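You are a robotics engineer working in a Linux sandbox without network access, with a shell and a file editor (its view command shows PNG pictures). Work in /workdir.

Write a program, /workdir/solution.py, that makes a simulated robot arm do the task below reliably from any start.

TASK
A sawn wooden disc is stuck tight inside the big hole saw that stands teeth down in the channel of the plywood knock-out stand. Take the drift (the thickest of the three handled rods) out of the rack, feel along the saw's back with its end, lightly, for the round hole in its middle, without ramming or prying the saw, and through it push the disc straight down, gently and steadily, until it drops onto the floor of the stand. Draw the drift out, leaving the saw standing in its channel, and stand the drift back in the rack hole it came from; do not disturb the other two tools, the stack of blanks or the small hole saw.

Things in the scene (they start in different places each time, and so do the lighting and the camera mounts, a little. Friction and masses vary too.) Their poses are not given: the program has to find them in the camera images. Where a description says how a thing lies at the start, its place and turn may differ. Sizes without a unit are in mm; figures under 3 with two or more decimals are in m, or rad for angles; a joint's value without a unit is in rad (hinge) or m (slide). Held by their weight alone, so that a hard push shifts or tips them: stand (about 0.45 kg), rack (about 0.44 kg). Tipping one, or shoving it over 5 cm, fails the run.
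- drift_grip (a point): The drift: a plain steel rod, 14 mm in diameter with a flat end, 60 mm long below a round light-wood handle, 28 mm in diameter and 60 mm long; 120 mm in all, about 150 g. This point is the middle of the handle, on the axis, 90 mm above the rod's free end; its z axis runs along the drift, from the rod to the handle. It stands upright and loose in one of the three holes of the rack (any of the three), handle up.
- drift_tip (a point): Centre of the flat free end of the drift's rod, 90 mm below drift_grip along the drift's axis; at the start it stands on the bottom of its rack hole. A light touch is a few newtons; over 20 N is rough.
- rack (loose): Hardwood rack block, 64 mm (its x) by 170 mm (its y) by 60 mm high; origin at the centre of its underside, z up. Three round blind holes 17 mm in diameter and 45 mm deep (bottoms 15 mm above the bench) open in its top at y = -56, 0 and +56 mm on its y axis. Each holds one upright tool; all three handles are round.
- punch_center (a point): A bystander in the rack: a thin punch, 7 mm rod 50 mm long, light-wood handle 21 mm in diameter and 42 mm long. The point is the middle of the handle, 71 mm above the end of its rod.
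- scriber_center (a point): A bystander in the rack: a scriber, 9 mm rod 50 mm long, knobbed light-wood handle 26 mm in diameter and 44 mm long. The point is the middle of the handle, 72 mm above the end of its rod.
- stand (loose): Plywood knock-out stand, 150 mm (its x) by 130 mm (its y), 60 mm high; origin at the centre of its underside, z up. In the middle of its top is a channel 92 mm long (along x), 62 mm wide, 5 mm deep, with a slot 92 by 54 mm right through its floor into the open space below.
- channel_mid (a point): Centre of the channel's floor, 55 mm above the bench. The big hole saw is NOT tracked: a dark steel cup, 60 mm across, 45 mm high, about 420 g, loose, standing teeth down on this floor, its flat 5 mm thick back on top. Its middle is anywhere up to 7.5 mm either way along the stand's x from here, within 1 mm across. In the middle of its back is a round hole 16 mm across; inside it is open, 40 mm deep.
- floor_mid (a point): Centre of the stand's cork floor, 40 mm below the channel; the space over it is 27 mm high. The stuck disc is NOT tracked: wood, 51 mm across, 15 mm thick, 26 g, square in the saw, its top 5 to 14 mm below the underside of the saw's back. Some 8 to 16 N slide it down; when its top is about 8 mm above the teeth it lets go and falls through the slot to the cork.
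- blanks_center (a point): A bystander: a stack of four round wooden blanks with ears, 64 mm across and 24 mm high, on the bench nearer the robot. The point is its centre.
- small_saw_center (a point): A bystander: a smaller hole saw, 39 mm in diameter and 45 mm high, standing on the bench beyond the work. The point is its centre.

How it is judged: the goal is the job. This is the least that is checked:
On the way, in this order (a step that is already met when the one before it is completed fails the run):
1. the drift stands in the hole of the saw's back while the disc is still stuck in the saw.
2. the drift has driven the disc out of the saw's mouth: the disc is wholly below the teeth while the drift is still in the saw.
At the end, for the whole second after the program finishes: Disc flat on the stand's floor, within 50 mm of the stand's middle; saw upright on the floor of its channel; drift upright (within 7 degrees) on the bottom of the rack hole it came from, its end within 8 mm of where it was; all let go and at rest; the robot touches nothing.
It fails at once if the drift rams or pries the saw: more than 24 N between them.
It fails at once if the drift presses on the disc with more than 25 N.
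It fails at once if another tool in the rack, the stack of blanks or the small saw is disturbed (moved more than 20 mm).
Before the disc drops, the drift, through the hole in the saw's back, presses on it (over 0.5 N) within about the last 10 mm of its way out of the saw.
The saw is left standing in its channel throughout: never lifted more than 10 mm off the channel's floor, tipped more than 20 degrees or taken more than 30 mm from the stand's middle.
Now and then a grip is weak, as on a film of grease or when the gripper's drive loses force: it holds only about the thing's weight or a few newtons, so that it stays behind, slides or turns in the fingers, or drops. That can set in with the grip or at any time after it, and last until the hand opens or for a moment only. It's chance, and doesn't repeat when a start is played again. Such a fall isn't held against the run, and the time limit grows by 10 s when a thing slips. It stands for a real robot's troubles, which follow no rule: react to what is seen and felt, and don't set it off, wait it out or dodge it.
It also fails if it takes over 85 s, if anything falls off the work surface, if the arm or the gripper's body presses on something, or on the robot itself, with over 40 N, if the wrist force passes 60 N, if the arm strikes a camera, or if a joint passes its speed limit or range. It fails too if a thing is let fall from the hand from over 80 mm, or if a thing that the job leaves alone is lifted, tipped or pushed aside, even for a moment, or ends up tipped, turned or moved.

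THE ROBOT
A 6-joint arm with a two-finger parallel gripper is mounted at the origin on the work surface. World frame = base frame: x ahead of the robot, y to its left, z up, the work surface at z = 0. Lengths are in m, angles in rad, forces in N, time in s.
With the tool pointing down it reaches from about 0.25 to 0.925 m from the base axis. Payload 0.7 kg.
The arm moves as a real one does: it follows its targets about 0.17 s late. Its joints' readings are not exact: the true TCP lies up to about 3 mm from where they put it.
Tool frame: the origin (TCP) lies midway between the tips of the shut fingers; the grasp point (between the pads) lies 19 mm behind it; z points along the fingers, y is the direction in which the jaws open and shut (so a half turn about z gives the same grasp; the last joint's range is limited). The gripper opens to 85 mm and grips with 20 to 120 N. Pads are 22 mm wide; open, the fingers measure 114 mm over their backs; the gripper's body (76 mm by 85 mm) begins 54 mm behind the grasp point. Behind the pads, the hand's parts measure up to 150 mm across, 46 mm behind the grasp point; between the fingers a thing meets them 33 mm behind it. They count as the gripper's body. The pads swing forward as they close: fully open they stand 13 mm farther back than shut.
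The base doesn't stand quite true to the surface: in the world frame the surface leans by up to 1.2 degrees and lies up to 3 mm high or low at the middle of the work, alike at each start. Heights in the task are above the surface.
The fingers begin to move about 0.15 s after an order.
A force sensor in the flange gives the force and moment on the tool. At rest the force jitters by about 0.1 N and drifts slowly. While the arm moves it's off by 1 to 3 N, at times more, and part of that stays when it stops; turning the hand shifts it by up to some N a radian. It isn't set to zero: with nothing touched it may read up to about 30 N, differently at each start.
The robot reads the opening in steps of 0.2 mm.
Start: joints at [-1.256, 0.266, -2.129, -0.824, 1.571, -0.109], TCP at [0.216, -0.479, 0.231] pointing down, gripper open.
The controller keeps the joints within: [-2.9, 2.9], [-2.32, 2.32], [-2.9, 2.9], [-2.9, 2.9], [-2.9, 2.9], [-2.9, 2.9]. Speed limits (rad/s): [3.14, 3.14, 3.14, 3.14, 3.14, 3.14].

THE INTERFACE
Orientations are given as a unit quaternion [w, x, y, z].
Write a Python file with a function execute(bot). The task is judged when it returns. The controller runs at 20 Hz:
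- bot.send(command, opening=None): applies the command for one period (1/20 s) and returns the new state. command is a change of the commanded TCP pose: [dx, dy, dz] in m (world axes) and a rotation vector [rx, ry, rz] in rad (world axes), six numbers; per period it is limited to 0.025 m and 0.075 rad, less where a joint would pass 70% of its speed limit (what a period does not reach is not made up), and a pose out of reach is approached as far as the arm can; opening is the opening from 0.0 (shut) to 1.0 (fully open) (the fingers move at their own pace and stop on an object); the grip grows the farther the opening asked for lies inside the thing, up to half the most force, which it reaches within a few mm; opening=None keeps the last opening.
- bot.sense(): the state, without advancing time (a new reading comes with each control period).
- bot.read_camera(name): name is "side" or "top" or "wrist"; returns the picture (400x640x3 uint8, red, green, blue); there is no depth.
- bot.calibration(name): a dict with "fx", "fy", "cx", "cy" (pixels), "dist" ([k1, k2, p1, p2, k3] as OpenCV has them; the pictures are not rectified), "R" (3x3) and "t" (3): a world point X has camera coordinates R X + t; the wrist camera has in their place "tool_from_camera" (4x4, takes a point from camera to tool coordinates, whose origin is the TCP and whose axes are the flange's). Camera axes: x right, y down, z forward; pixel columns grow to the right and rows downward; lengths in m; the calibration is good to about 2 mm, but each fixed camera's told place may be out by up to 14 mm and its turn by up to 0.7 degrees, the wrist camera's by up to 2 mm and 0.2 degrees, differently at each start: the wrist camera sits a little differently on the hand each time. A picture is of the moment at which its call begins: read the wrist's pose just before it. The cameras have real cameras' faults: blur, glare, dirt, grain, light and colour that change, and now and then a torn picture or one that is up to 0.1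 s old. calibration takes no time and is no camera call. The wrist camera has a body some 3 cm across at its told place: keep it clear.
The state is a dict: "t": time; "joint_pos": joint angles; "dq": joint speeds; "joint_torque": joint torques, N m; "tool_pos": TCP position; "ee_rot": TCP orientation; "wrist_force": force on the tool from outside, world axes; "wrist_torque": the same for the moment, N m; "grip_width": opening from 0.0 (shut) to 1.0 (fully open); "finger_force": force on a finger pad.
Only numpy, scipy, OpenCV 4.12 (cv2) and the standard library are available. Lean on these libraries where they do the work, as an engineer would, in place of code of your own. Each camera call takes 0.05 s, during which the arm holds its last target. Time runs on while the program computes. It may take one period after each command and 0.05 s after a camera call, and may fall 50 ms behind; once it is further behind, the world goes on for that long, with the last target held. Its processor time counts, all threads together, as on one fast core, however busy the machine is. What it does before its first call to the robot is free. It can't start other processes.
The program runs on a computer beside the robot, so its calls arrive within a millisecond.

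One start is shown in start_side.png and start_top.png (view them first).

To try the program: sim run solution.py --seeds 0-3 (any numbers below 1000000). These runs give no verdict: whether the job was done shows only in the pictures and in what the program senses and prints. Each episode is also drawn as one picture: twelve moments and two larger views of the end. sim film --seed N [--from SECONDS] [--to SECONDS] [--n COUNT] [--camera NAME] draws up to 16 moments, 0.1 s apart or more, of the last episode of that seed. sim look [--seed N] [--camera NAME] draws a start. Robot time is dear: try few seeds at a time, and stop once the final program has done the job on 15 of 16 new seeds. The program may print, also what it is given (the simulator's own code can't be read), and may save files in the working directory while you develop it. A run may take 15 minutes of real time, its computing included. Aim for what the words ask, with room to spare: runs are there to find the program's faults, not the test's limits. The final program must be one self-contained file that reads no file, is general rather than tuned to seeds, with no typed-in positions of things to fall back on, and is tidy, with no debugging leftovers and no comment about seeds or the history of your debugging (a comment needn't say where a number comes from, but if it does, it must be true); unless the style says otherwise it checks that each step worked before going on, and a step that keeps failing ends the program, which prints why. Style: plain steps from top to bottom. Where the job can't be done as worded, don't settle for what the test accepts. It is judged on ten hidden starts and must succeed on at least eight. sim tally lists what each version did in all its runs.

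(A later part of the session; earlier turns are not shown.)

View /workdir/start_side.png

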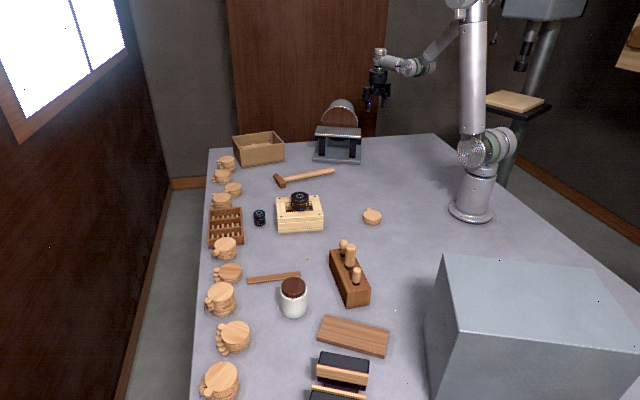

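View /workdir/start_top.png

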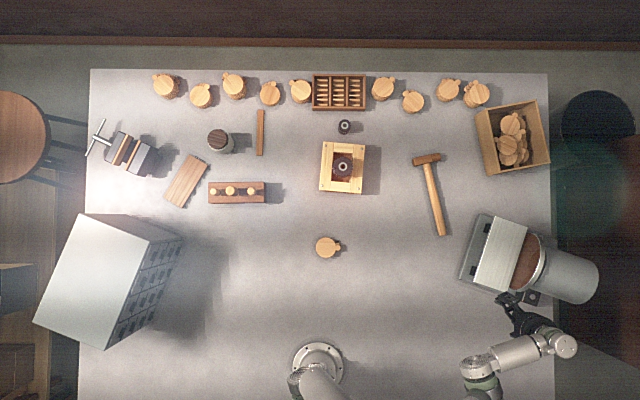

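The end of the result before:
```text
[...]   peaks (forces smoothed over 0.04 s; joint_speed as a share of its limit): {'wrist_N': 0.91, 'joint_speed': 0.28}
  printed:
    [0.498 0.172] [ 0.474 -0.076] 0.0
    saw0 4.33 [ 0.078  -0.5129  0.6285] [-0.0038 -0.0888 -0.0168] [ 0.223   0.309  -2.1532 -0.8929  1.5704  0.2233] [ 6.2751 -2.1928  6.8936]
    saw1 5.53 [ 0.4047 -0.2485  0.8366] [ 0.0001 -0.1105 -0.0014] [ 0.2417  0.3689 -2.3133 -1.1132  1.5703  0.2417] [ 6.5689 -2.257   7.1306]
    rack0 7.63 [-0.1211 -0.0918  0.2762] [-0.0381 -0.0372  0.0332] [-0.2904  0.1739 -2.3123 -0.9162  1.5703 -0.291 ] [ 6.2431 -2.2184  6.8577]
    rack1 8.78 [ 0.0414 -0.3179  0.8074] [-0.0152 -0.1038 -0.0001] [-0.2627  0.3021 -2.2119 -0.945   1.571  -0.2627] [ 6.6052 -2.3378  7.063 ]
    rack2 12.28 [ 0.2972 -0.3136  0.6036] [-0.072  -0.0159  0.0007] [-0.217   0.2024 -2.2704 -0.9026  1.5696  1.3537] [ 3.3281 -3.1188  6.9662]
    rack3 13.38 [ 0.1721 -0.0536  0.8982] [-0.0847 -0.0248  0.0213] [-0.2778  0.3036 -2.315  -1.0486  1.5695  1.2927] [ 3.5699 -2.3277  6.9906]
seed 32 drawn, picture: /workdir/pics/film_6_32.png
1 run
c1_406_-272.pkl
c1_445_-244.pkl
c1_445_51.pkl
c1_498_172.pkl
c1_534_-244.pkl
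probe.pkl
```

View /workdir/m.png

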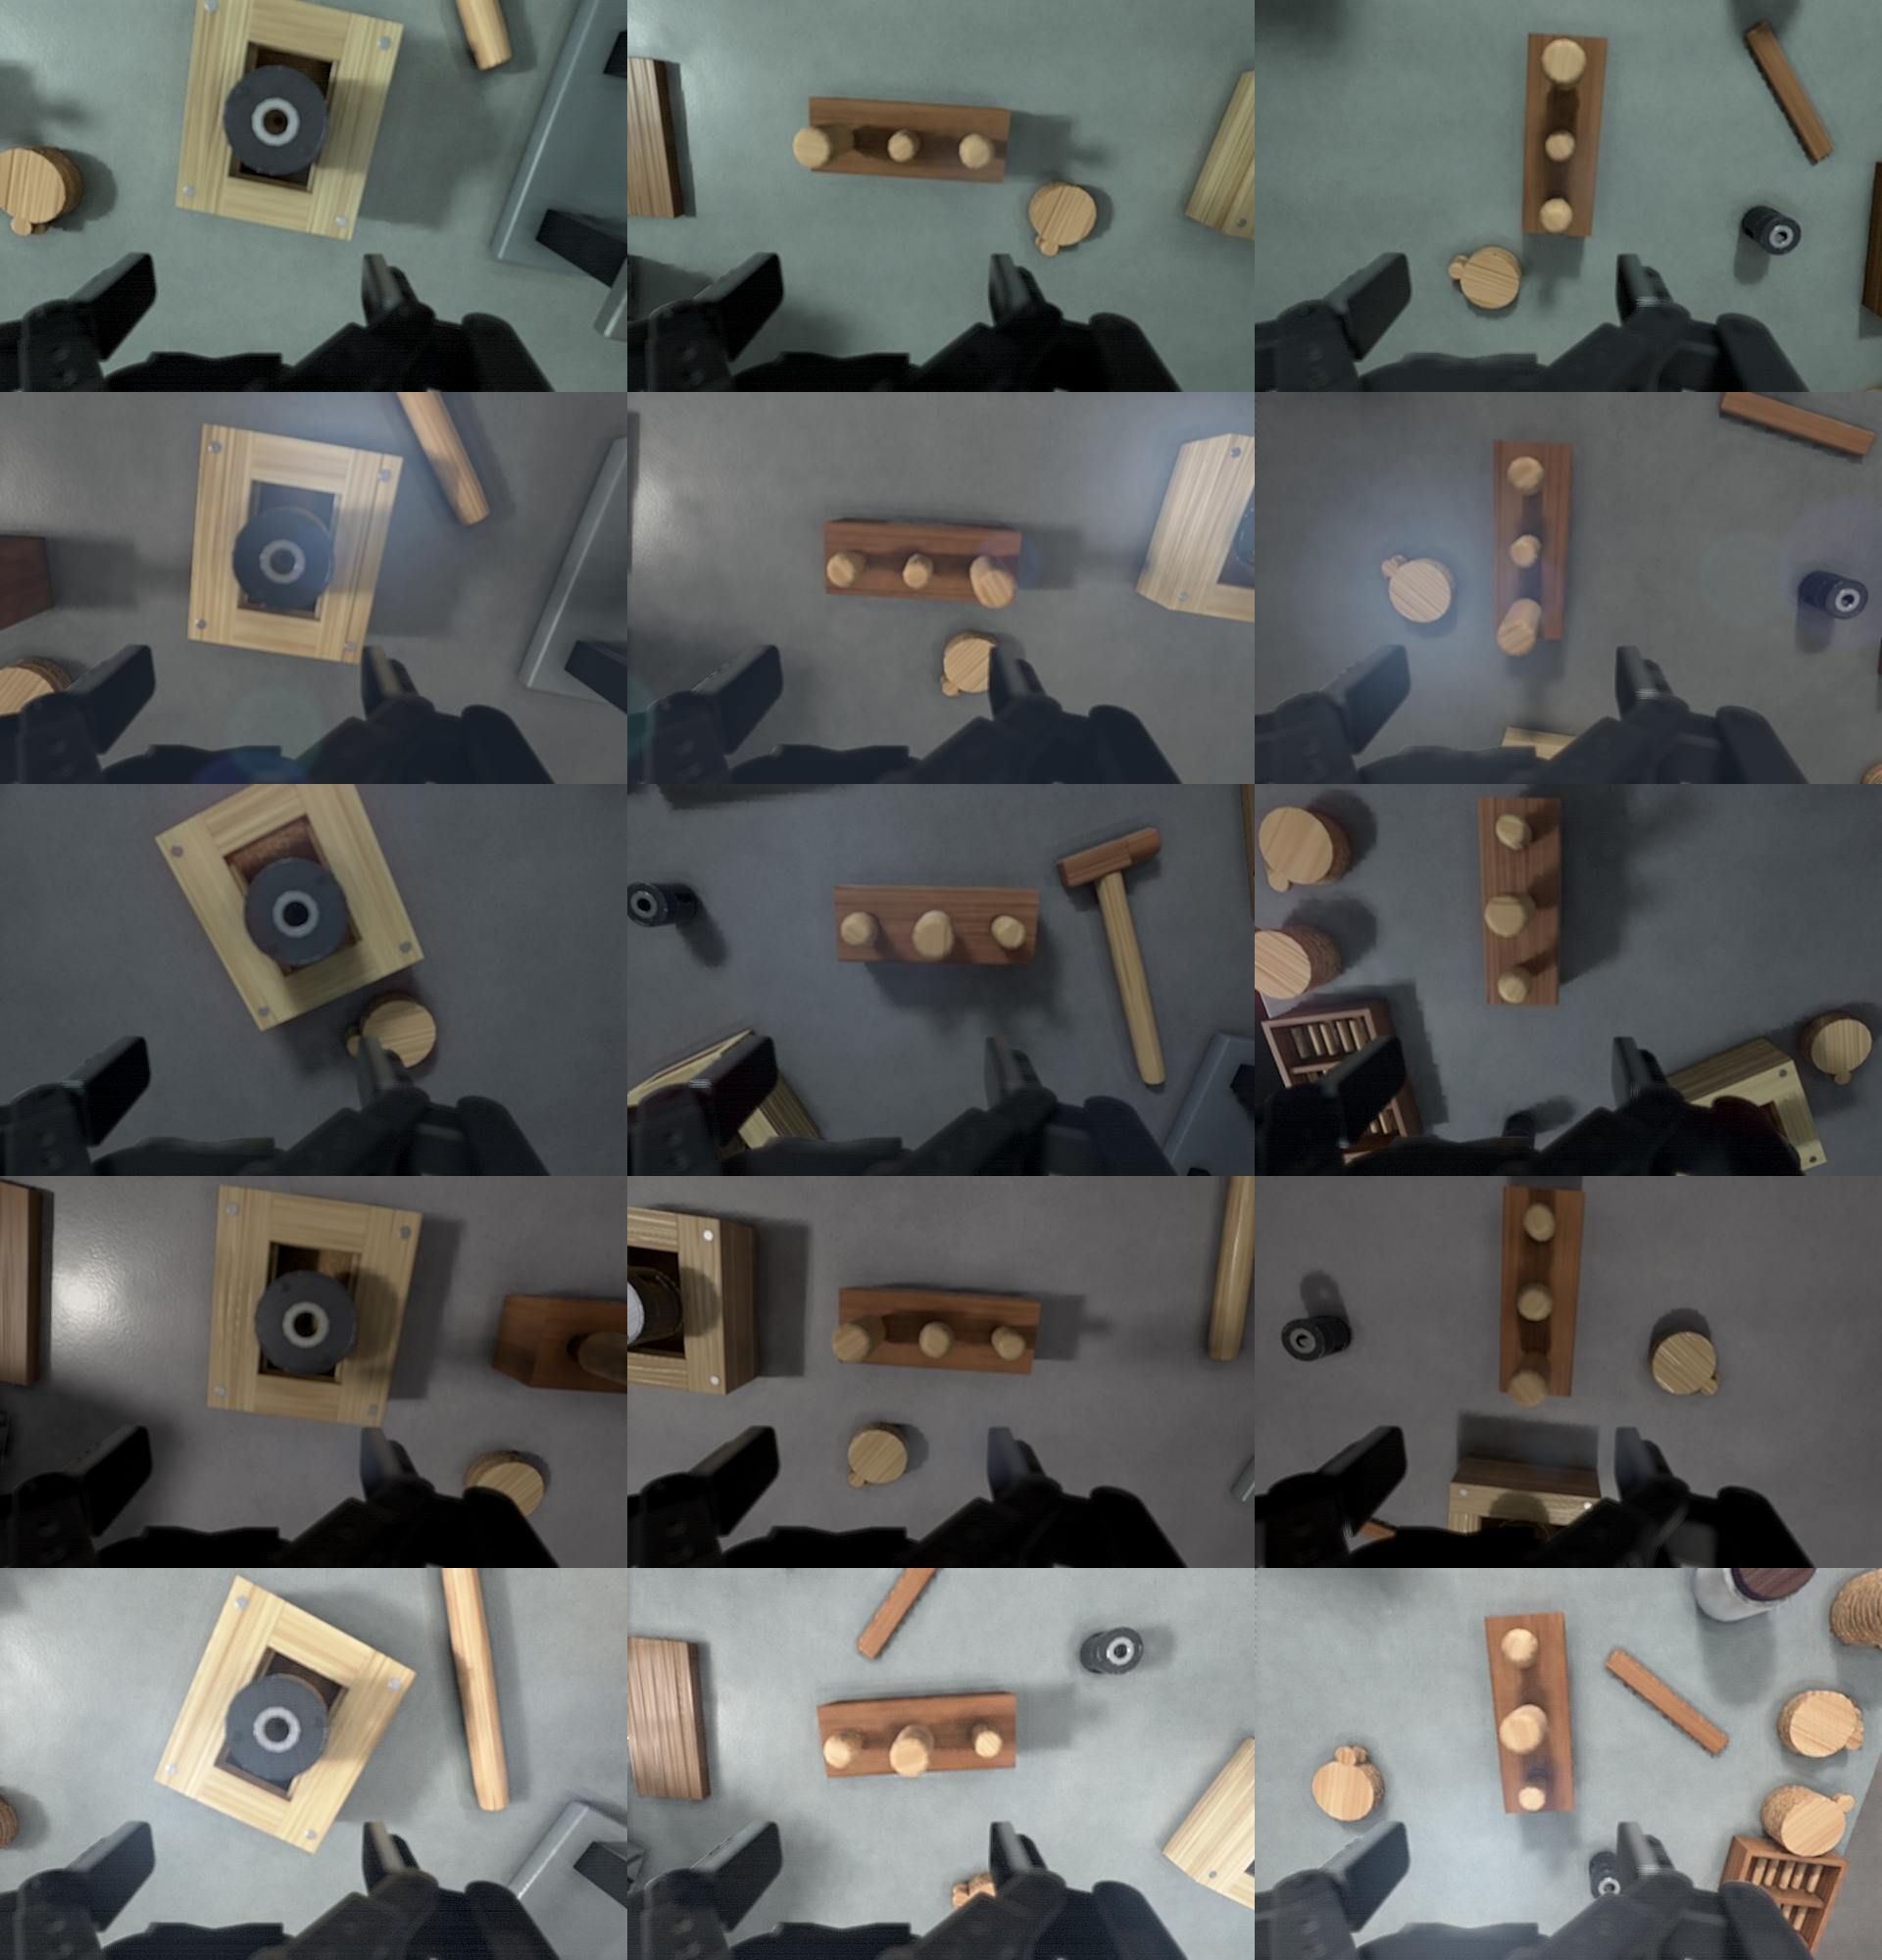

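```bash
cd /workdir; cat > vis.py <<'E'
import pickle,glob,cv2,numpy as np
from scipy.spatial.transform import Rotation as Rot
class View:
    def __init__(s,img,cal,st):
        s.img=img; s.K=np.array([[cal['fx'],0,cal['cx']],[0,cal['fy'],cal['cy']],[0,0,1]]); s.dist=cal['dist']
        Rt=Rot.from_quat(st['ee_rot'],scalar_first=True).as_matrix(); T=cal['tool_from_camera']
        s.R=(Rt@T[:3,:3]).T; s.eye=st['tool_pos']+Rt@T[:3,3]
    def px(s,P):
        c=(P-s.eye)@s.R.T; x=c[...,0]/c[...,2]; y=c[...,1]/c[...,2]; r=x*x+y*y; k1,k2,p1,p2,k3=s.dist
        g=1+r*(k1+r*(k2+r*k3))
        return np.stack([(x*g+2*p1*x*y+p2*(r+2*x*x))*s.K[0,0]+s.K[0,2],(y*g+p1*(r+2*y*y)+2*p2*x*y)*s.K[1,1]+s.K[1,2]],-1)
    def at(s,P,img=None):
        uv=s.px(P).astype('f4'); return cv2.remap(s.img if img is None else img,uv[...,0],uv[...,1],cv2.INTER_LINEAR)
    def plan(s,c,hx,hy,res,yaw=0):
        X,Y=np.meshgrid(np.arange(hx,-hx,-res),np.arange(hy,-hy,-res),indexing='ij')
        return s.at(np.stack([c[0]+X*np.cos(yaw)-Y*np.sin(yaw),c[1]+X*np.sin(yaw)+Y*np.cos(yaw),0*X+c[2]],-1))
def load():
    for f in sorted(glob.glob('d/c1*')):
        D=pickle.load(open(f,'rb')); D['v']={t:View(i,D['cal']['wrist'],st) for t,st,i in D['shots']}; yield D
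if __name__=='__main__':
    rows=[]
    for D in load():
        r=np.hstack([D['v'][t].plan([*D['K'],.06],.06,.125,.0005,D['ang'])[:240,:500] for t in ('rack0','rack1','rack3')]+[D['v']['saw1'].plan([*D['S'],.1],.05,.05,.0004)[:240,:250]])
        rows.append(np.clip(r*(230/np.percentile(r,99)),0,255).astype('u1')[...,::-1])
    cv2.imwrite('m.png',np.vstack(rows))
E
python3 vis.py
```

View /workdir/m.png

View /workdir/pics/film_5_1.png

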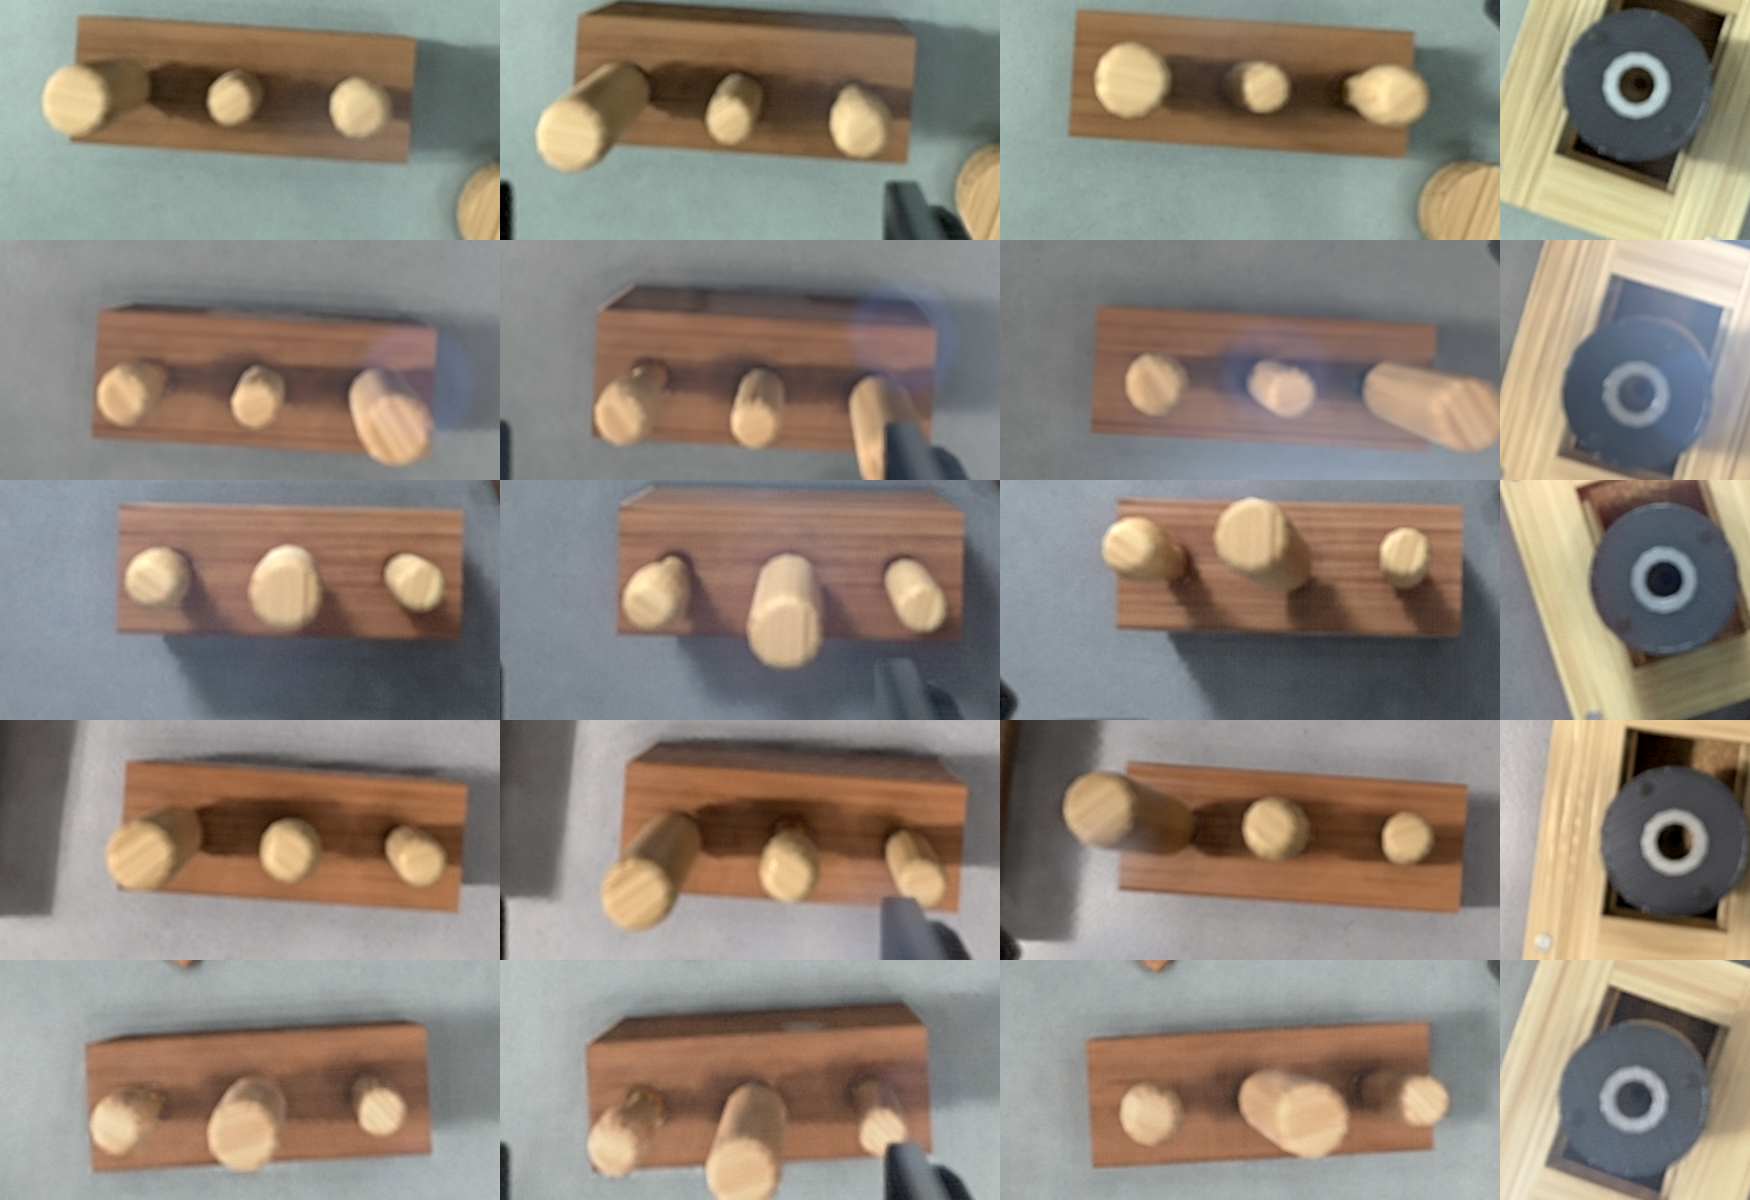

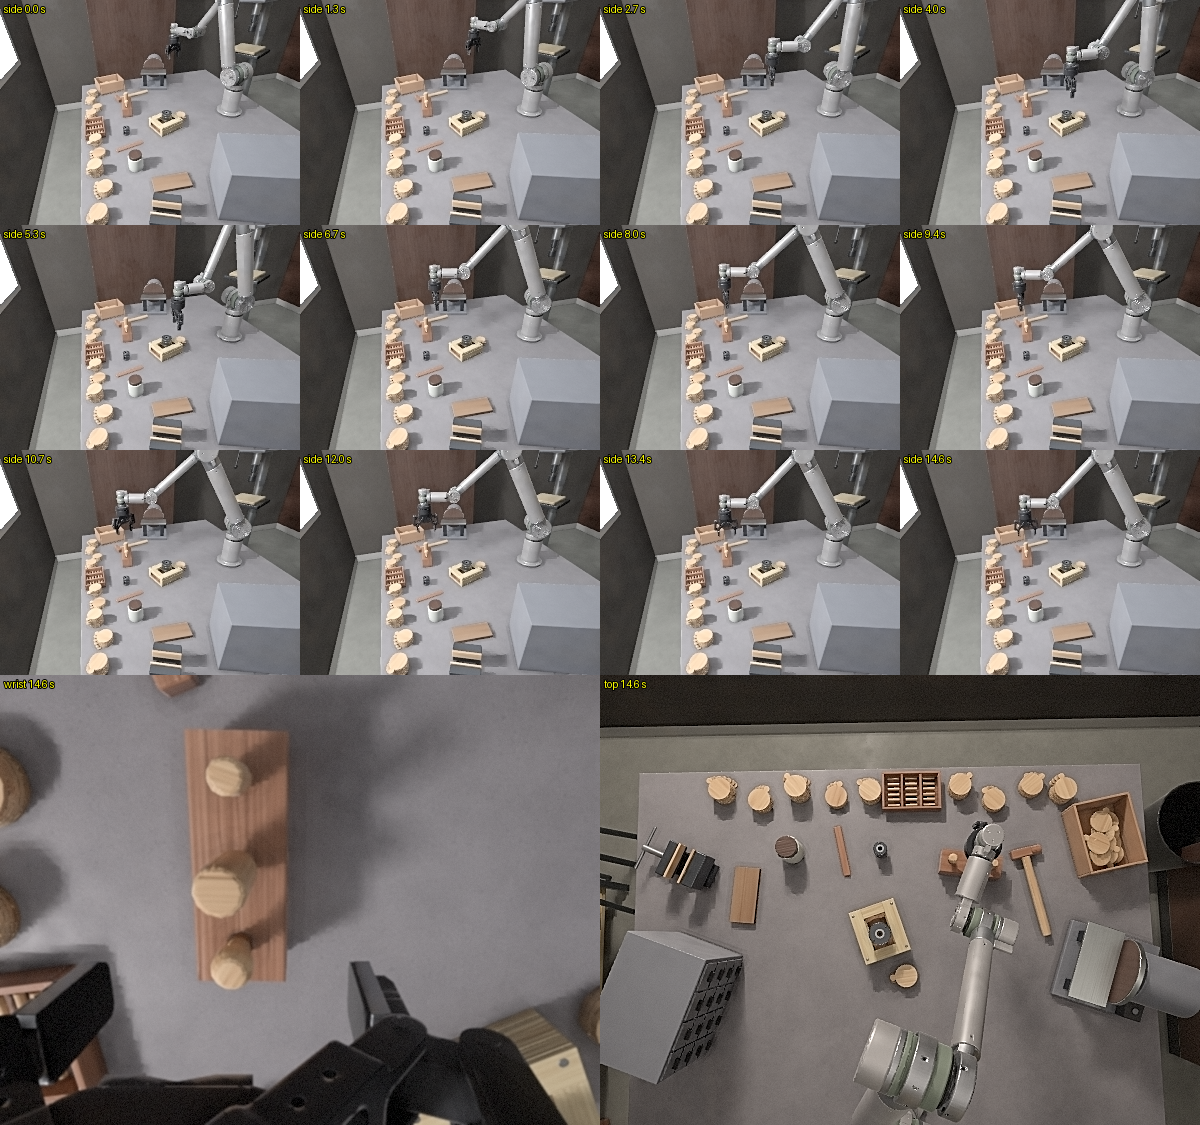

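```bash
cd /workdir; cat > fit.py <<'E'
from vis import *
from scipy.optimize import least_squares
import time
def edges(view,pts,nrm,reach,weights):
    """offset along each normal of the steepest fall of the weighted log colour"""
    s=np.arange(-reach-.0005,reach+.0006,.00025)
    prof=view.at(pts[:,None]+nrm[:,None]*s[:,None],view.log)@np.float32(weights)
    fall=-np.gradient(cv2.GaussianBlur(prof,(0,0),1.5,sigmaY=.7),axis=1)
    i=fall[:,2:-2].argmax(1)+2; k=np.arange(len(i))
    a,b,c=fall[k,i-1],fall[k,i],fall[k,i+1]
    off=s[i]+.00025*np.clip((a-c)/np.minimum(2*(a-2*b+c),-1e-9),-1,1)
    return off,b
def fit_outline(view,shape,x0,weights,reaches):
    """shape(x)->pts,nrm ; x0 = centre xy, yaw, scale"""
    x=np.array(x0,float)
    for reach in reaches:
        pts,nrm=shape(x); off,st=edges(view,pts,nrm,reach,weights); seen=pts+nrm*off[:,None]
        def res(y):
            p,n=shape(y); return ((seen-p)*n).sum(1)*1e3
        r=least_squares(res,x,loss='cauchy',f_scale=max(.3,reach*150),x_scale='jac',max_nfev=15); x=r.x
    return x,np.mean(abs(r.fun)<.7),np.median(st)
A=np.linspace(0,2*np.pi,48,endpoint=False); U=np.c_[np.cos(A),np.sin(A),0*A]
def circle(z): return lambda x:(np.r_[x[:2],z]+x[2]*U,U)
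t=np.linspace(-.9,.9,24); t2=np.linspace(-.85,.85,12); o=np.ones
RP=np.r_[np.c_[o(24),t],np.c_[-o(24),t],np.c_[t2,o(12)],np.c_[t2,-o(12)]]*[.032,.085]; RN=np.repeat([[1,0],[-1,0],[0,1],[0,-1]],[24,24,12,12],0)
def rect(z):
    def f(x):
        R=np.array([[np.cos(x[2]),np.sin(x[2]),0],[-np.sin(x[2]),np.cos(x[2]),0]])
        return np.r_[x[:2],z]+(RP*x[3]+RN*x[4])@R,RN@R
    return f
np.set_printoptions(precision=2,suppress=True)
if __name__=='__main__':
  for D in load():
    print()
    for v in D['v'].values(): v.log=np.log(v.img.astype('f4')+15)
    for t in ('rack0','rack2','rack3'):
        v=D['v'][t]; t0=time.time()
        x,q,s=fit_outline(v,rect(.06),[*D['K'],D['ang'],1,0],[1,-.5,-.5],[.025,.008,.003,.002])
        print(t,x*[1e3,1e3,57.3,100,1e3],'%.2f %.3f'%(q,s),'z %.1f'%(1e3*(v.eye[2]-(v.eye[2]-.06)/x[3])),(v.eye[:2]-x[:2])*1e3,round(time.time()-t0,3))
    for t in ('saw0','saw1'):
        v=D['v'][t]; res=.0005
        g=v.plan([*D['S'],.1],.07,.07,res)[...,2].astype('f4')
        r=np.hypot(*np.mgrid[-56:57,-56:57])*res; T=((r>.008)&(r<.0135)).astype('f4')
        m=cv2.matchTemplate(g,T,cv2.TM_CCOEFF_NORMED); i=np.unravel_index(m.argmax(),m.shape); c=D['S']+.07-(np.array(i)+56)*res
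        print(t,m.max().round(2),(v.eye[:2]-c)*1e3)
        for r0,w in((.008,[0,0,-1]),(.0135,[0,0,1]),(.03,[-1,0,1])):
            x,q,s=fit_outline(v,circle(.1),[*c,r0],w,[.002,.0015]); print('   ',x*1e3,'%.2f %.3f'%(q,s))
E
python3 fit.py
```

```text

rack0 [495.14  95.82 -11.31 112.24  -4.35] 0.83 0.027 z 93.1 [ 25.53 -38.74] 0.026
rack2 [496.78  89.46 -11.24 100.56  -0.67] 0.99 0.033 z 61.7 [10.52 30.97] 0.011
rack3 [496.69  89.56 -11.32 100.66  -0.67] 0.92 0.036 z 61.7 [14.4  60.39] 0.015
saw0 0.78 [ 46.42 -29.  ]
    [ 421.87 -276.28    6.6 ] 1.00 0.173
    [ 421.97 -276.17   13.53] 1.00 0.082
    [ 421.28 -276.58   30.05] 0.75 0.027
saw1 0.79 [  7.23 -23.24]
    [ 422.07 -276.47    6.83] 1.00 0.212
    [ 422.12 -276.34   13.45] 1.00 0.100
    [ 421.9  -277.55   30.38] 0.56 0.037

rack0 [449.72  54.54 -11.13  99.87  -0.01] 0.78 0.020 z 59.6 [ 54.92 -25.47] 0.017
rack2 [452.53  54.81 -10.92  99.13   0.4 ] 0.94 0.019 z 57.3 [38.76 37.65] 0.015
rack3 [452.44  55.3  -10.84  98.57   0.48] 0.89 0.023 z 56.2 [42.62 66.62] 0.015
saw0 0.67 [ 73.83 -29.47]
    [ 434.37 -247.97    6.91] 1.00 0.085
    [ 434.34 -247.94   13.52] 0.90 0.057
    [ 434.62 -248.74   29.42] 0.83 0.030
saw1 0.39 [-12.66  12.65]
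    [ 483.64 -284.91    7.5 ] 0.48 0.005
    [ 481.99 -285.31   13.15] 0.50 0.006
    [ 482.73 -286.82   29.17] 0.52 0.001

rack0 [ 658.74 -236.07   -0.38   92.06   -3.95] 0.44 0.002 z 33.8 [17.98  5.59] 0.022
rack2 [ 647.54 -221.78   -8.48  100.18    0.89] 0.90 0.024 z 60.6 [-42.48 -11.29] 0.014
rack3 [ 654.72 -234.39   -8.79   94.8    -5.99] 0.81 0.011 z 45.5 [-53.55 -28.24] 0.014
saw0 0.72 [ 52.39 -18.03]
    [456.07  36.81   6.82] 1.00 0.105
    [456.27  36.84  13.23] 1.00 0.045
    [455.82  36.22  29.63] 0.73 0.024
saw1 0.68 [ 12.74 -12.56]
    [456.3   36.55   6.92] 1.00 0.155
    [456.33  36.71  13.17] 1.00 0.058
    [456.46  35.82  30.09] 0.60 0.035

rack0 [477.86 -75.49  -3.91  95.73   1.48] 0.81 0.027 z 46.5 [ 42.4  -25.02] 0.016
rack2 [476.59 -77.61  -3.88  85.27   4.51] 0.88 0.033 z 7.5 [-26.88 -34.99] 0.016
rack3 [476.44 -84.54  -3.94 124.95  -8.07] 0.88 0.034 z 112.7 [-26.86 -57.78] 0.013
saw0 0.72 [65.31 -5.58]
    [498.97 152.54   6.52] 0.94 0.241
    [499.02 152.79  13.47] 1.00 0.068
    [499.95 151.84  29.67] 0.71 0.033
saw1 0.69 [25.09 -5.3 ]
    [499.31 152.17   6.78] 0.92 0.246
    [499.3  152.46  13.31] 1.00 0.078
    [499.45 152.39  30.36] 0.71 0.048

rack0 [583.03 131.16  10.67  97.74   1.87] 0.92 0.029 z 53.0 [ 56.13 -14.  ] 0.011
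rack2 [583.89 130.62  10.55 100.08   0.12] 1.00 0.031 z 60.3 [25.91 44.3 ] 0.01
rack3 [584.1  130.5   10.58  99.96   0.23] 0.92 0.036 z 59.9 [21.69 73.96] 0.01
saw0 0.79 [ 74.88 -13.18]
    [ 527.79 -247.03    6.97] 1.00 0.088
    [ 527.68 -247.02   13.52] 0.94 0.052
    [ 527.93 -247.41   29.98] 0.69 0.023
saw1 0.73 [ 35.16 -17.48]
    [ 528.35 -247.43    7.11] 1.00 0.097
    [ 528.33 -247.35   13.41] 0.98 0.060
    [ 528.32 -247.68   30.06] 0.69 0.029
```

```bash
cd /workdir; cat > rec.py <<'E'


_execute = execute
class _Rec:
    def __init__(s, bot): s.b=bot; s.log=[]; s.shots=[]; s.cmd=bot.sense()['tool_pos'].copy()
    def send(s,c,opening=None):
        st=s.b.send(c,opening); s.cmd=s.cmd+np.array(c[:3]); s.log.append(dict(st,cmd=s.cmd)); return st
    def sense(s): return s.b.sense()
    def calibration(s,n): return s.b.calibration(n)
    def read_camera(s,n):
        st=s.b.sense(); im=s.b.read_camera(n); s.shots.append((n,st,im)); return im
def execute(bot):
    import pickle,time
    np.set_printoptions(precision=4,suppress=True)
    r=_Rec(bot)
    try: _execute(r)
    finally:
        cal={n:bot.calibration(n) for n in ('top','side','wrist')}
        name='d/r_%s_%05d.pkl'%(_TAG,abs(cal['top']['t'][0]*1e6+cal['top']['t'][1]*1e7)%1e5)
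        pickle.dump(dict(cal=cal,log=r.log,shots=r.shots),open(name,'wb')); print(name)
E
cat > dev.sh <<'E'
#!/bin/bash
# dev.sh file tag seeds
cat $1 rec.py > dev.py; echo "_TAG='$2'" >> dev.py; sim run dev.py --seeds $3
E
chmod +x dev.sh
cat > eyes.py <<'E'
import cv2
import numpy as np
from scipy.optimize import least_squares
from scipy.spatial.transform import Rotation as Rot

cv2.setNumThreads(1)
UP = np.array([0.0, 0.0, 1.0])
RACK_TOP=.06; RACK_HALF=np.array([.032,.085]); PITCH=.056; SAW_TOP=.1; DRIFT_TOP=.135

def heading(yaw):
    return np.array([np.cos(yaw), np.sin(yaw), 0.0])

class View:
    def __init__(self, picture, cal, state=None):
        self.log = np.log(picture.astype(np.float32) + 15)
        self.K = np.array([[cal["fx"], 0, cal["cx"]], [0, cal["fy"], cal["cy"]], [0, 0, 1]])
        self.dist = np.asarray(cal["dist"], float)
        if state is None:
            self.R = np.asarray(cal["R"]); self.eye = -self.R.T @ cal["t"]
        else:
            hand = Rot.from_quat(state["ee_rot"], scalar_first=True).as_matrix()
            mount = np.asarray(cal["tool_from_camera"])
            self.R = (hand @ mount[:3, :3]).T
            self.eye = state["tool_pos"] + hand @ mount[:3, 3]
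    def sample(self, points):
        c=(points-self.eye)@self.R.T; x=c[...,0]/c[...,2]; y=c[...,1]/c[...,2]; r=x*x+y*y; k1,k2,p1,p2,k3=self.dist
        g=1+r*(k1+r*(k2+r*k3))
        u=(x*g+2*p1*x*y+p2*(r+2*x*x))*self.K[0,0]+self.K[0,2]; v=(y*g+p1*(r+2*y*y)+2*p2*x*y)*self.K[1,1]+self.K[1,2]
        return cv2.remap(self.log,u.astype('f4'),v.astype('f4'),cv2.INTER_LINEAR,borderMode=cv2.BORDER_REPLICATE)

def grid(centre, half, step):
    hx,hy=np.round(np.broadcast_to(half,2)/step).astype(int)
    x,y=np.mgrid[-hx:hx+1,-hy:hy+1]*step
    return np.stack([x,y,0*x],-1)+centre
def mean_over(img, mask):
    return cv2.filter2D(img,-1,(mask/mask.sum()).astype('f4'),borderType=cv2.BORDER_REPLICATE)
def ring_mean(img, step, r0, r1):
    r=np.linalg.norm(grid(0,r1+step,step),axis=-1)
    return mean_over(img,np.clip((r1-r)/step+.5,0,1)-(r0>0)*np.clip((r0-r)/step+.5,0,1))
def box_contrast(img, step, yaw):
    g=grid(0,.115,step); out=np.maximum(abs(g@heading(yaw))-.032,abs(g@heading(yaw+np.pi/2))-.085)
    inn=(out<0)&(out>-.012); o=(out>0)&(out<.012)
    return cv2.filter2D(img,-1,(inn/inn.sum()-o/o.sum()).astype('f4'),borderType=cv2.BORDER_REPLICATE)
def best(score): return np.unravel_index(score.argmax(),score.shape)

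def fit_outline(view, outline, guess, colour, reaches):
    x=np.array(guess,float); h=.00025
    for reach in reaches:
        pts,nrm=outline(x)
        s=np.arange(-reach-2*h,reach+2.5*h,h)
        prof=view.sample(pts[:,None]+nrm[:,None]*s[:,None])@np.float32(colour)
        fall=-np.gradient(cv2.GaussianBlur(prof,(0,0),1.5,sigmaY=.7),axis=1)
        i=fall[:,2:-2].argmax(1)+2; k=np.arange(len(i))
        a,b,c=fall[k,i-1],fall[k,i],fall[k,i+1]
        seen=pts+nrm*(s[i]+h*np.clip((a-c)/np.minimum(2*(a-2*b+c),-1e-9),-1,1))[:,None]
        def miss(y):
            p,n=outline(y); return ((seen-p)*n).sum(1)*1e3
        r=least_squares(miss,x,loss='cauchy',f_scale=max(.3,reach*150),x_scale='jac',max_nfev=12); x=r.x
    return x,np.mean(abs(r.fun)<.8)
def fit_circle(view,centre,radius,colour,reaches=(.003,.0015)):
    A=np.linspace(0,2*np.pi,48,endpoint=False); U=np.c_[np.cos(A),np.sin(A),0*A]
    x,q=fit_outline(view,lambda x:(np.r_[x[:2],centre[2]]+x[2]*U,U),[*centre[:2],radius],colour,reaches)
    return np.r_[x[:2],centre[2]],x[2],q
RED=[1,-.7,-.3]
def see_rack(view,near,yaw):
    step=.003; g=grid(near,.14,step); red=view.sample(g)@np.float32(RED)
    yaws=yaw+np.radians(np.arange(-12,13,3)); close=np.linalg.norm(g-near,axis=-1)<.045
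    sc=np.array([box_contrast(red,step,a)*close for a in yaws]); k,i,j=best(sc)
    t=np.linspace(-.9,.9,24); t2=np.linspace(-.9,.9,14); o=np.ones
    P=np.r_[np.c_[o(24),t],np.c_[-o(24),t],np.c_[t2,o(14)],np.c_[t2,-o(14)]]*RACK_HALF; N=np.repeat([[1,0],[-1,0],[0,1],[0,-1]],[24,24,14,14],0)
    def outline(x):
        R=np.array([heading(x[2]),heading(x[2]+np.pi/2)])
        return np.r_[x[:2],near[2]]+P*x[3]@R,N@R
    x,q=fit_outline(view,outline,[*g[i,j,:2],yaws[k],1],RED,(.005,.002))
    c=view.eye+(np.r_[x[:2],near[2]]-view.eye)/x[3]
    return c,x[2],q,sc.max()
PALE=[0,1,0]
def drift_scores(view,hole):
    step=.001; near=hole+(DRIFT_TOP-RACK_TOP)*UP; g=grid(near,.026,step); im=view.sample(g)
    f=im@np.float32(PALE); w=im@np.float32([1,0,-1])
    sc=ring_mean(f,step,.010,.013)-ring_mean(f,step,.0145,.017)
    sc[np.linalg.norm(g-near,axis=-1)>.005]=-9
    return g[best(sc)],sc.max(),ring_mean(f,step,.010,.013)[best(sc)]
def see_saw(view,near,reach):
    step=.001; g=grid(near,reach+.028,step); f=view.sample(g).mean(2)
    ring=ring_mean(f,step,.0085,.0125); sc=np.minimum(ring-ring_mean(f,step,0,.006),ring-ring_mean(f,step,.015,.027))
    sc[np.linalg.norm(g-near,axis=-1)>reach]=-9
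    c,r,q=fit_circle(view,g[best(sc)],.0135,[.33,.33,.33],(.002,.0015))
    return c,r,q,sc.max()
E
cat > t1.py <<'E'
from eyes import *
import pickle,glob,time
np.set_printoptions(precision=2,suppress=True)
for f in sorted(glob.glob('d/c1*')):
    D=pickle.load(open(f,'rb')); V={t:View(i,D['cal']['wrist'],st) for t,st,i in D['shots']}; print()
    for t in ('rack0','rack2','rack3'):
        t0=time.time(); c,y,q,s=see_rack(V[t],np.r_[D['K'],.06],D['ang']); t1=time.time()-t0
        print(t,c*1e3,round(y*57.3,1),round(q,2),round(s,2),round(t1,3))
        for k in (-1,0,1):
            h=c+k*PITCH*heading(y+np.pi/2); p,s,m=drift_scores(V[t],h); p,r,q=fit_circle(V[t],p,.014,PALE)
            print('     ',k,(p-h)[:2]*1e3,'r %.1f q %.2f s %.2f'%(r*1e3,q,s))
    for t in ('saw0','saw1'):
        c,r,q,s=see_saw(V[t],np.r_[D['S'],.1],.04); print(t,c*1e3,round(r*1e3,2),q,s)
E
python3 t1.py
```

```text

rack0 [493.67  89.6   57.99] -11.4 0.91 0.33 0.026
      -1 [5.24 4.04] r 11.6 q 0.90 s 0.26
      0 [-1.75 -4.95] r 13.6 q 0.50 s 0.19
      1 [-0.25  0.82] r 13.0 q 0.77 s 0.30
rack2 [496.67  89.48  58.71] -11.3 0.97 0.35 0.021
      -1 [3.42 7.19] r 14.8 q 0.52 s 0.06
      0 [ 4.23 -0.69] r 14.1 q 0.52 s 0.24
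      1 [-0.37  1.78] r 12.9 q 1.00 s 0.47
rack3 [496.7   89.69  57.58] -11.3 0.83 0.36 0.02
      -1 [-1.   4.4] r 13.2 q 0.50 s -0.00
      0 [2.74 1.7 ] r 14.8 q 0.60 s 0.17
      1 [-0.54  1.27] r 13.5 q 0.85 s 0.57
saw0 [ 421.95 -276.17  100.  ] 13.55 1.0 0.73352003
saw1 [ 422.11 -276.35  100.  ] 13.47 1.0 0.7856784

rack0 [449.63  54.7   59.62] -11.0 0.82 0.28 0.021
      -1 [0.71 2.72] r 13.2 q 0.75 s 0.27
      0 [-0.67 -1.23] r 15.0 q 0.54 s 0.15
      1 [ 4.27 -2.75] r 12.7 q 0.52 s 0.09
rack2 [452.49  54.58  60.19] -10.8 0.88 0.22 0.02
      -1 [-0.06  2.78] r 13.5 q 0.83 s 0.19
      0 [0.28 4.19] r 12.3 q 0.46 s 0.11
      1 [ 1.51 -5.45] r 14.7 q 0.62 s 0.17
rack3 [452.36  54.68  59.9 ] -10.8 0.93 0.23 0.019
      -1 [0.15 3.58] r 13.2 q 0.69 s 0.17
      0 [0.94 7.11] r 13.4 q 0.71 s 0.06
      1 [ 3.34 -1.83] r 14.7 q 0.71 s 0.17
saw0 [ 434.34 -247.95  100.  ] 13.55 0.9375 0.5790391
saw1 [ 434.61 -248.17  100.  ] 13.25 1.0 0.35330772

rack0 [ 646.35 -222.15   65.13] -8.8 0.89 0.29 0.021
      -1 [8.3  3.84] r 13.6 q 0.67 s 0.10
      0 [ 1.81 -0.65] r 14.8 q 0.73 s 0.44
      1 [ 0.06 -3.67] r 15.9 q 0.54 s 0.13
rack2 [ 647.31 -221.92   64.47] -8.5 0.83 0.3 0.019
      -1 [2.02 5.88] r 13.6 q 0.62 s 0.14
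      0 [-0.   0.8] r 12.6 q 0.88 s 0.32
      1 [-1.82 -2.27] r 13.4 q 0.60 s 0.12
rack3 [ 647.34 -222.49   64.79] -8.6 0.76 0.29 0.021
      -1 [-3.24 -3.05] r 14.7 q 0.48 s 0.15
      0 [-0.26  0.54] r 12.4 q 0.90 s 0.30
      1 [-2.27 -4.45] r 14.9 q 0.50 s 0.06
saw0 [456.25  36.85 100.  ] 13.2 1.0 0.46238708
saw1 [456.31  36.69 100.  ] 13.18 1.0 0.4927864

rack0 [476.61 -97.37  61.42] -3.9 0.87 0.33 0.02
      -1 [0.62 4.64] r 12.2 q 0.56 s 0.04
      0 [ 4.81 -3.05] r 14.7 q 0.58 s 0.37
      1 [-0.07  0.96] r 12.6 q 0.96 s 0.20
rack2 [475.27 -97.51  59.61] -3.9 0.91 0.33 0.02
      -1 [2.61 7.15] r 14.7 q 0.56 s 0.13
      0 [-3.5  -1.16] r 11.9 q 0.96 s 0.23
      1 [-0.68  1.16] r 13.3 q 0.75 s 0.22
rack3 [475.52 -97.86  59.9 ] -4.0 0.87 0.31 0.021
      -1 [-4.65 -4.04] r 15.5 q 0.62 s 0.16
      0 [ 1.07 -3.63] r 13.9 q 0.58 s 0.17
      1 [-0.66  2.18] r 12.3 q 0.79 s 0.28
saw0 [499.01 152.78 100.  ] 13.49 1.0 0.6450701
saw1 [499.29 152.45 100.  ] 13.33 1.0 0.6403818

rack0 [584.11 131.33  60.22] 10.6 0.67 0.33 0.021
      -1 [ 3.13 -1.36] r 14.3 q 0.52 s 0.16
      0 [-2.6   0.63] r 13.1 q 0.69 s 0.36
      1 [ 2.62 -2.2 ] r 13.4 q 0.50 s 0.12
rack2 [583.95 130.7   60.99] 10.6 1.0 0.34 0.018
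      -1 [-0.17  5.25] r 15.2 q 0.50 s 0.08
      0 [-1.32  1.6 ] r 13.2 q 0.75 s 0.38
      1 [ 0.17 -2.28] r 14.0 q 0.54 s 0.17
rack3 [584.25 130.8   61.74] 10.6 0.93 0.36 0.018
      -1 [-1.1   3.49] r 16.0 q 0.75 s 0.02
      0 [-0.39  1.36] r 13.1 q 0.81 s 0.39
      1 [2.65 0.2 ] r 14.2 q 0.56 s 0.15
saw0 [ 527.68 -247.    100.  ] 13.54 0.9583333333333334 0.54775906
saw1 [ 528.35 -247.41  100.  ] 13.43 1.0 0.50961924
```

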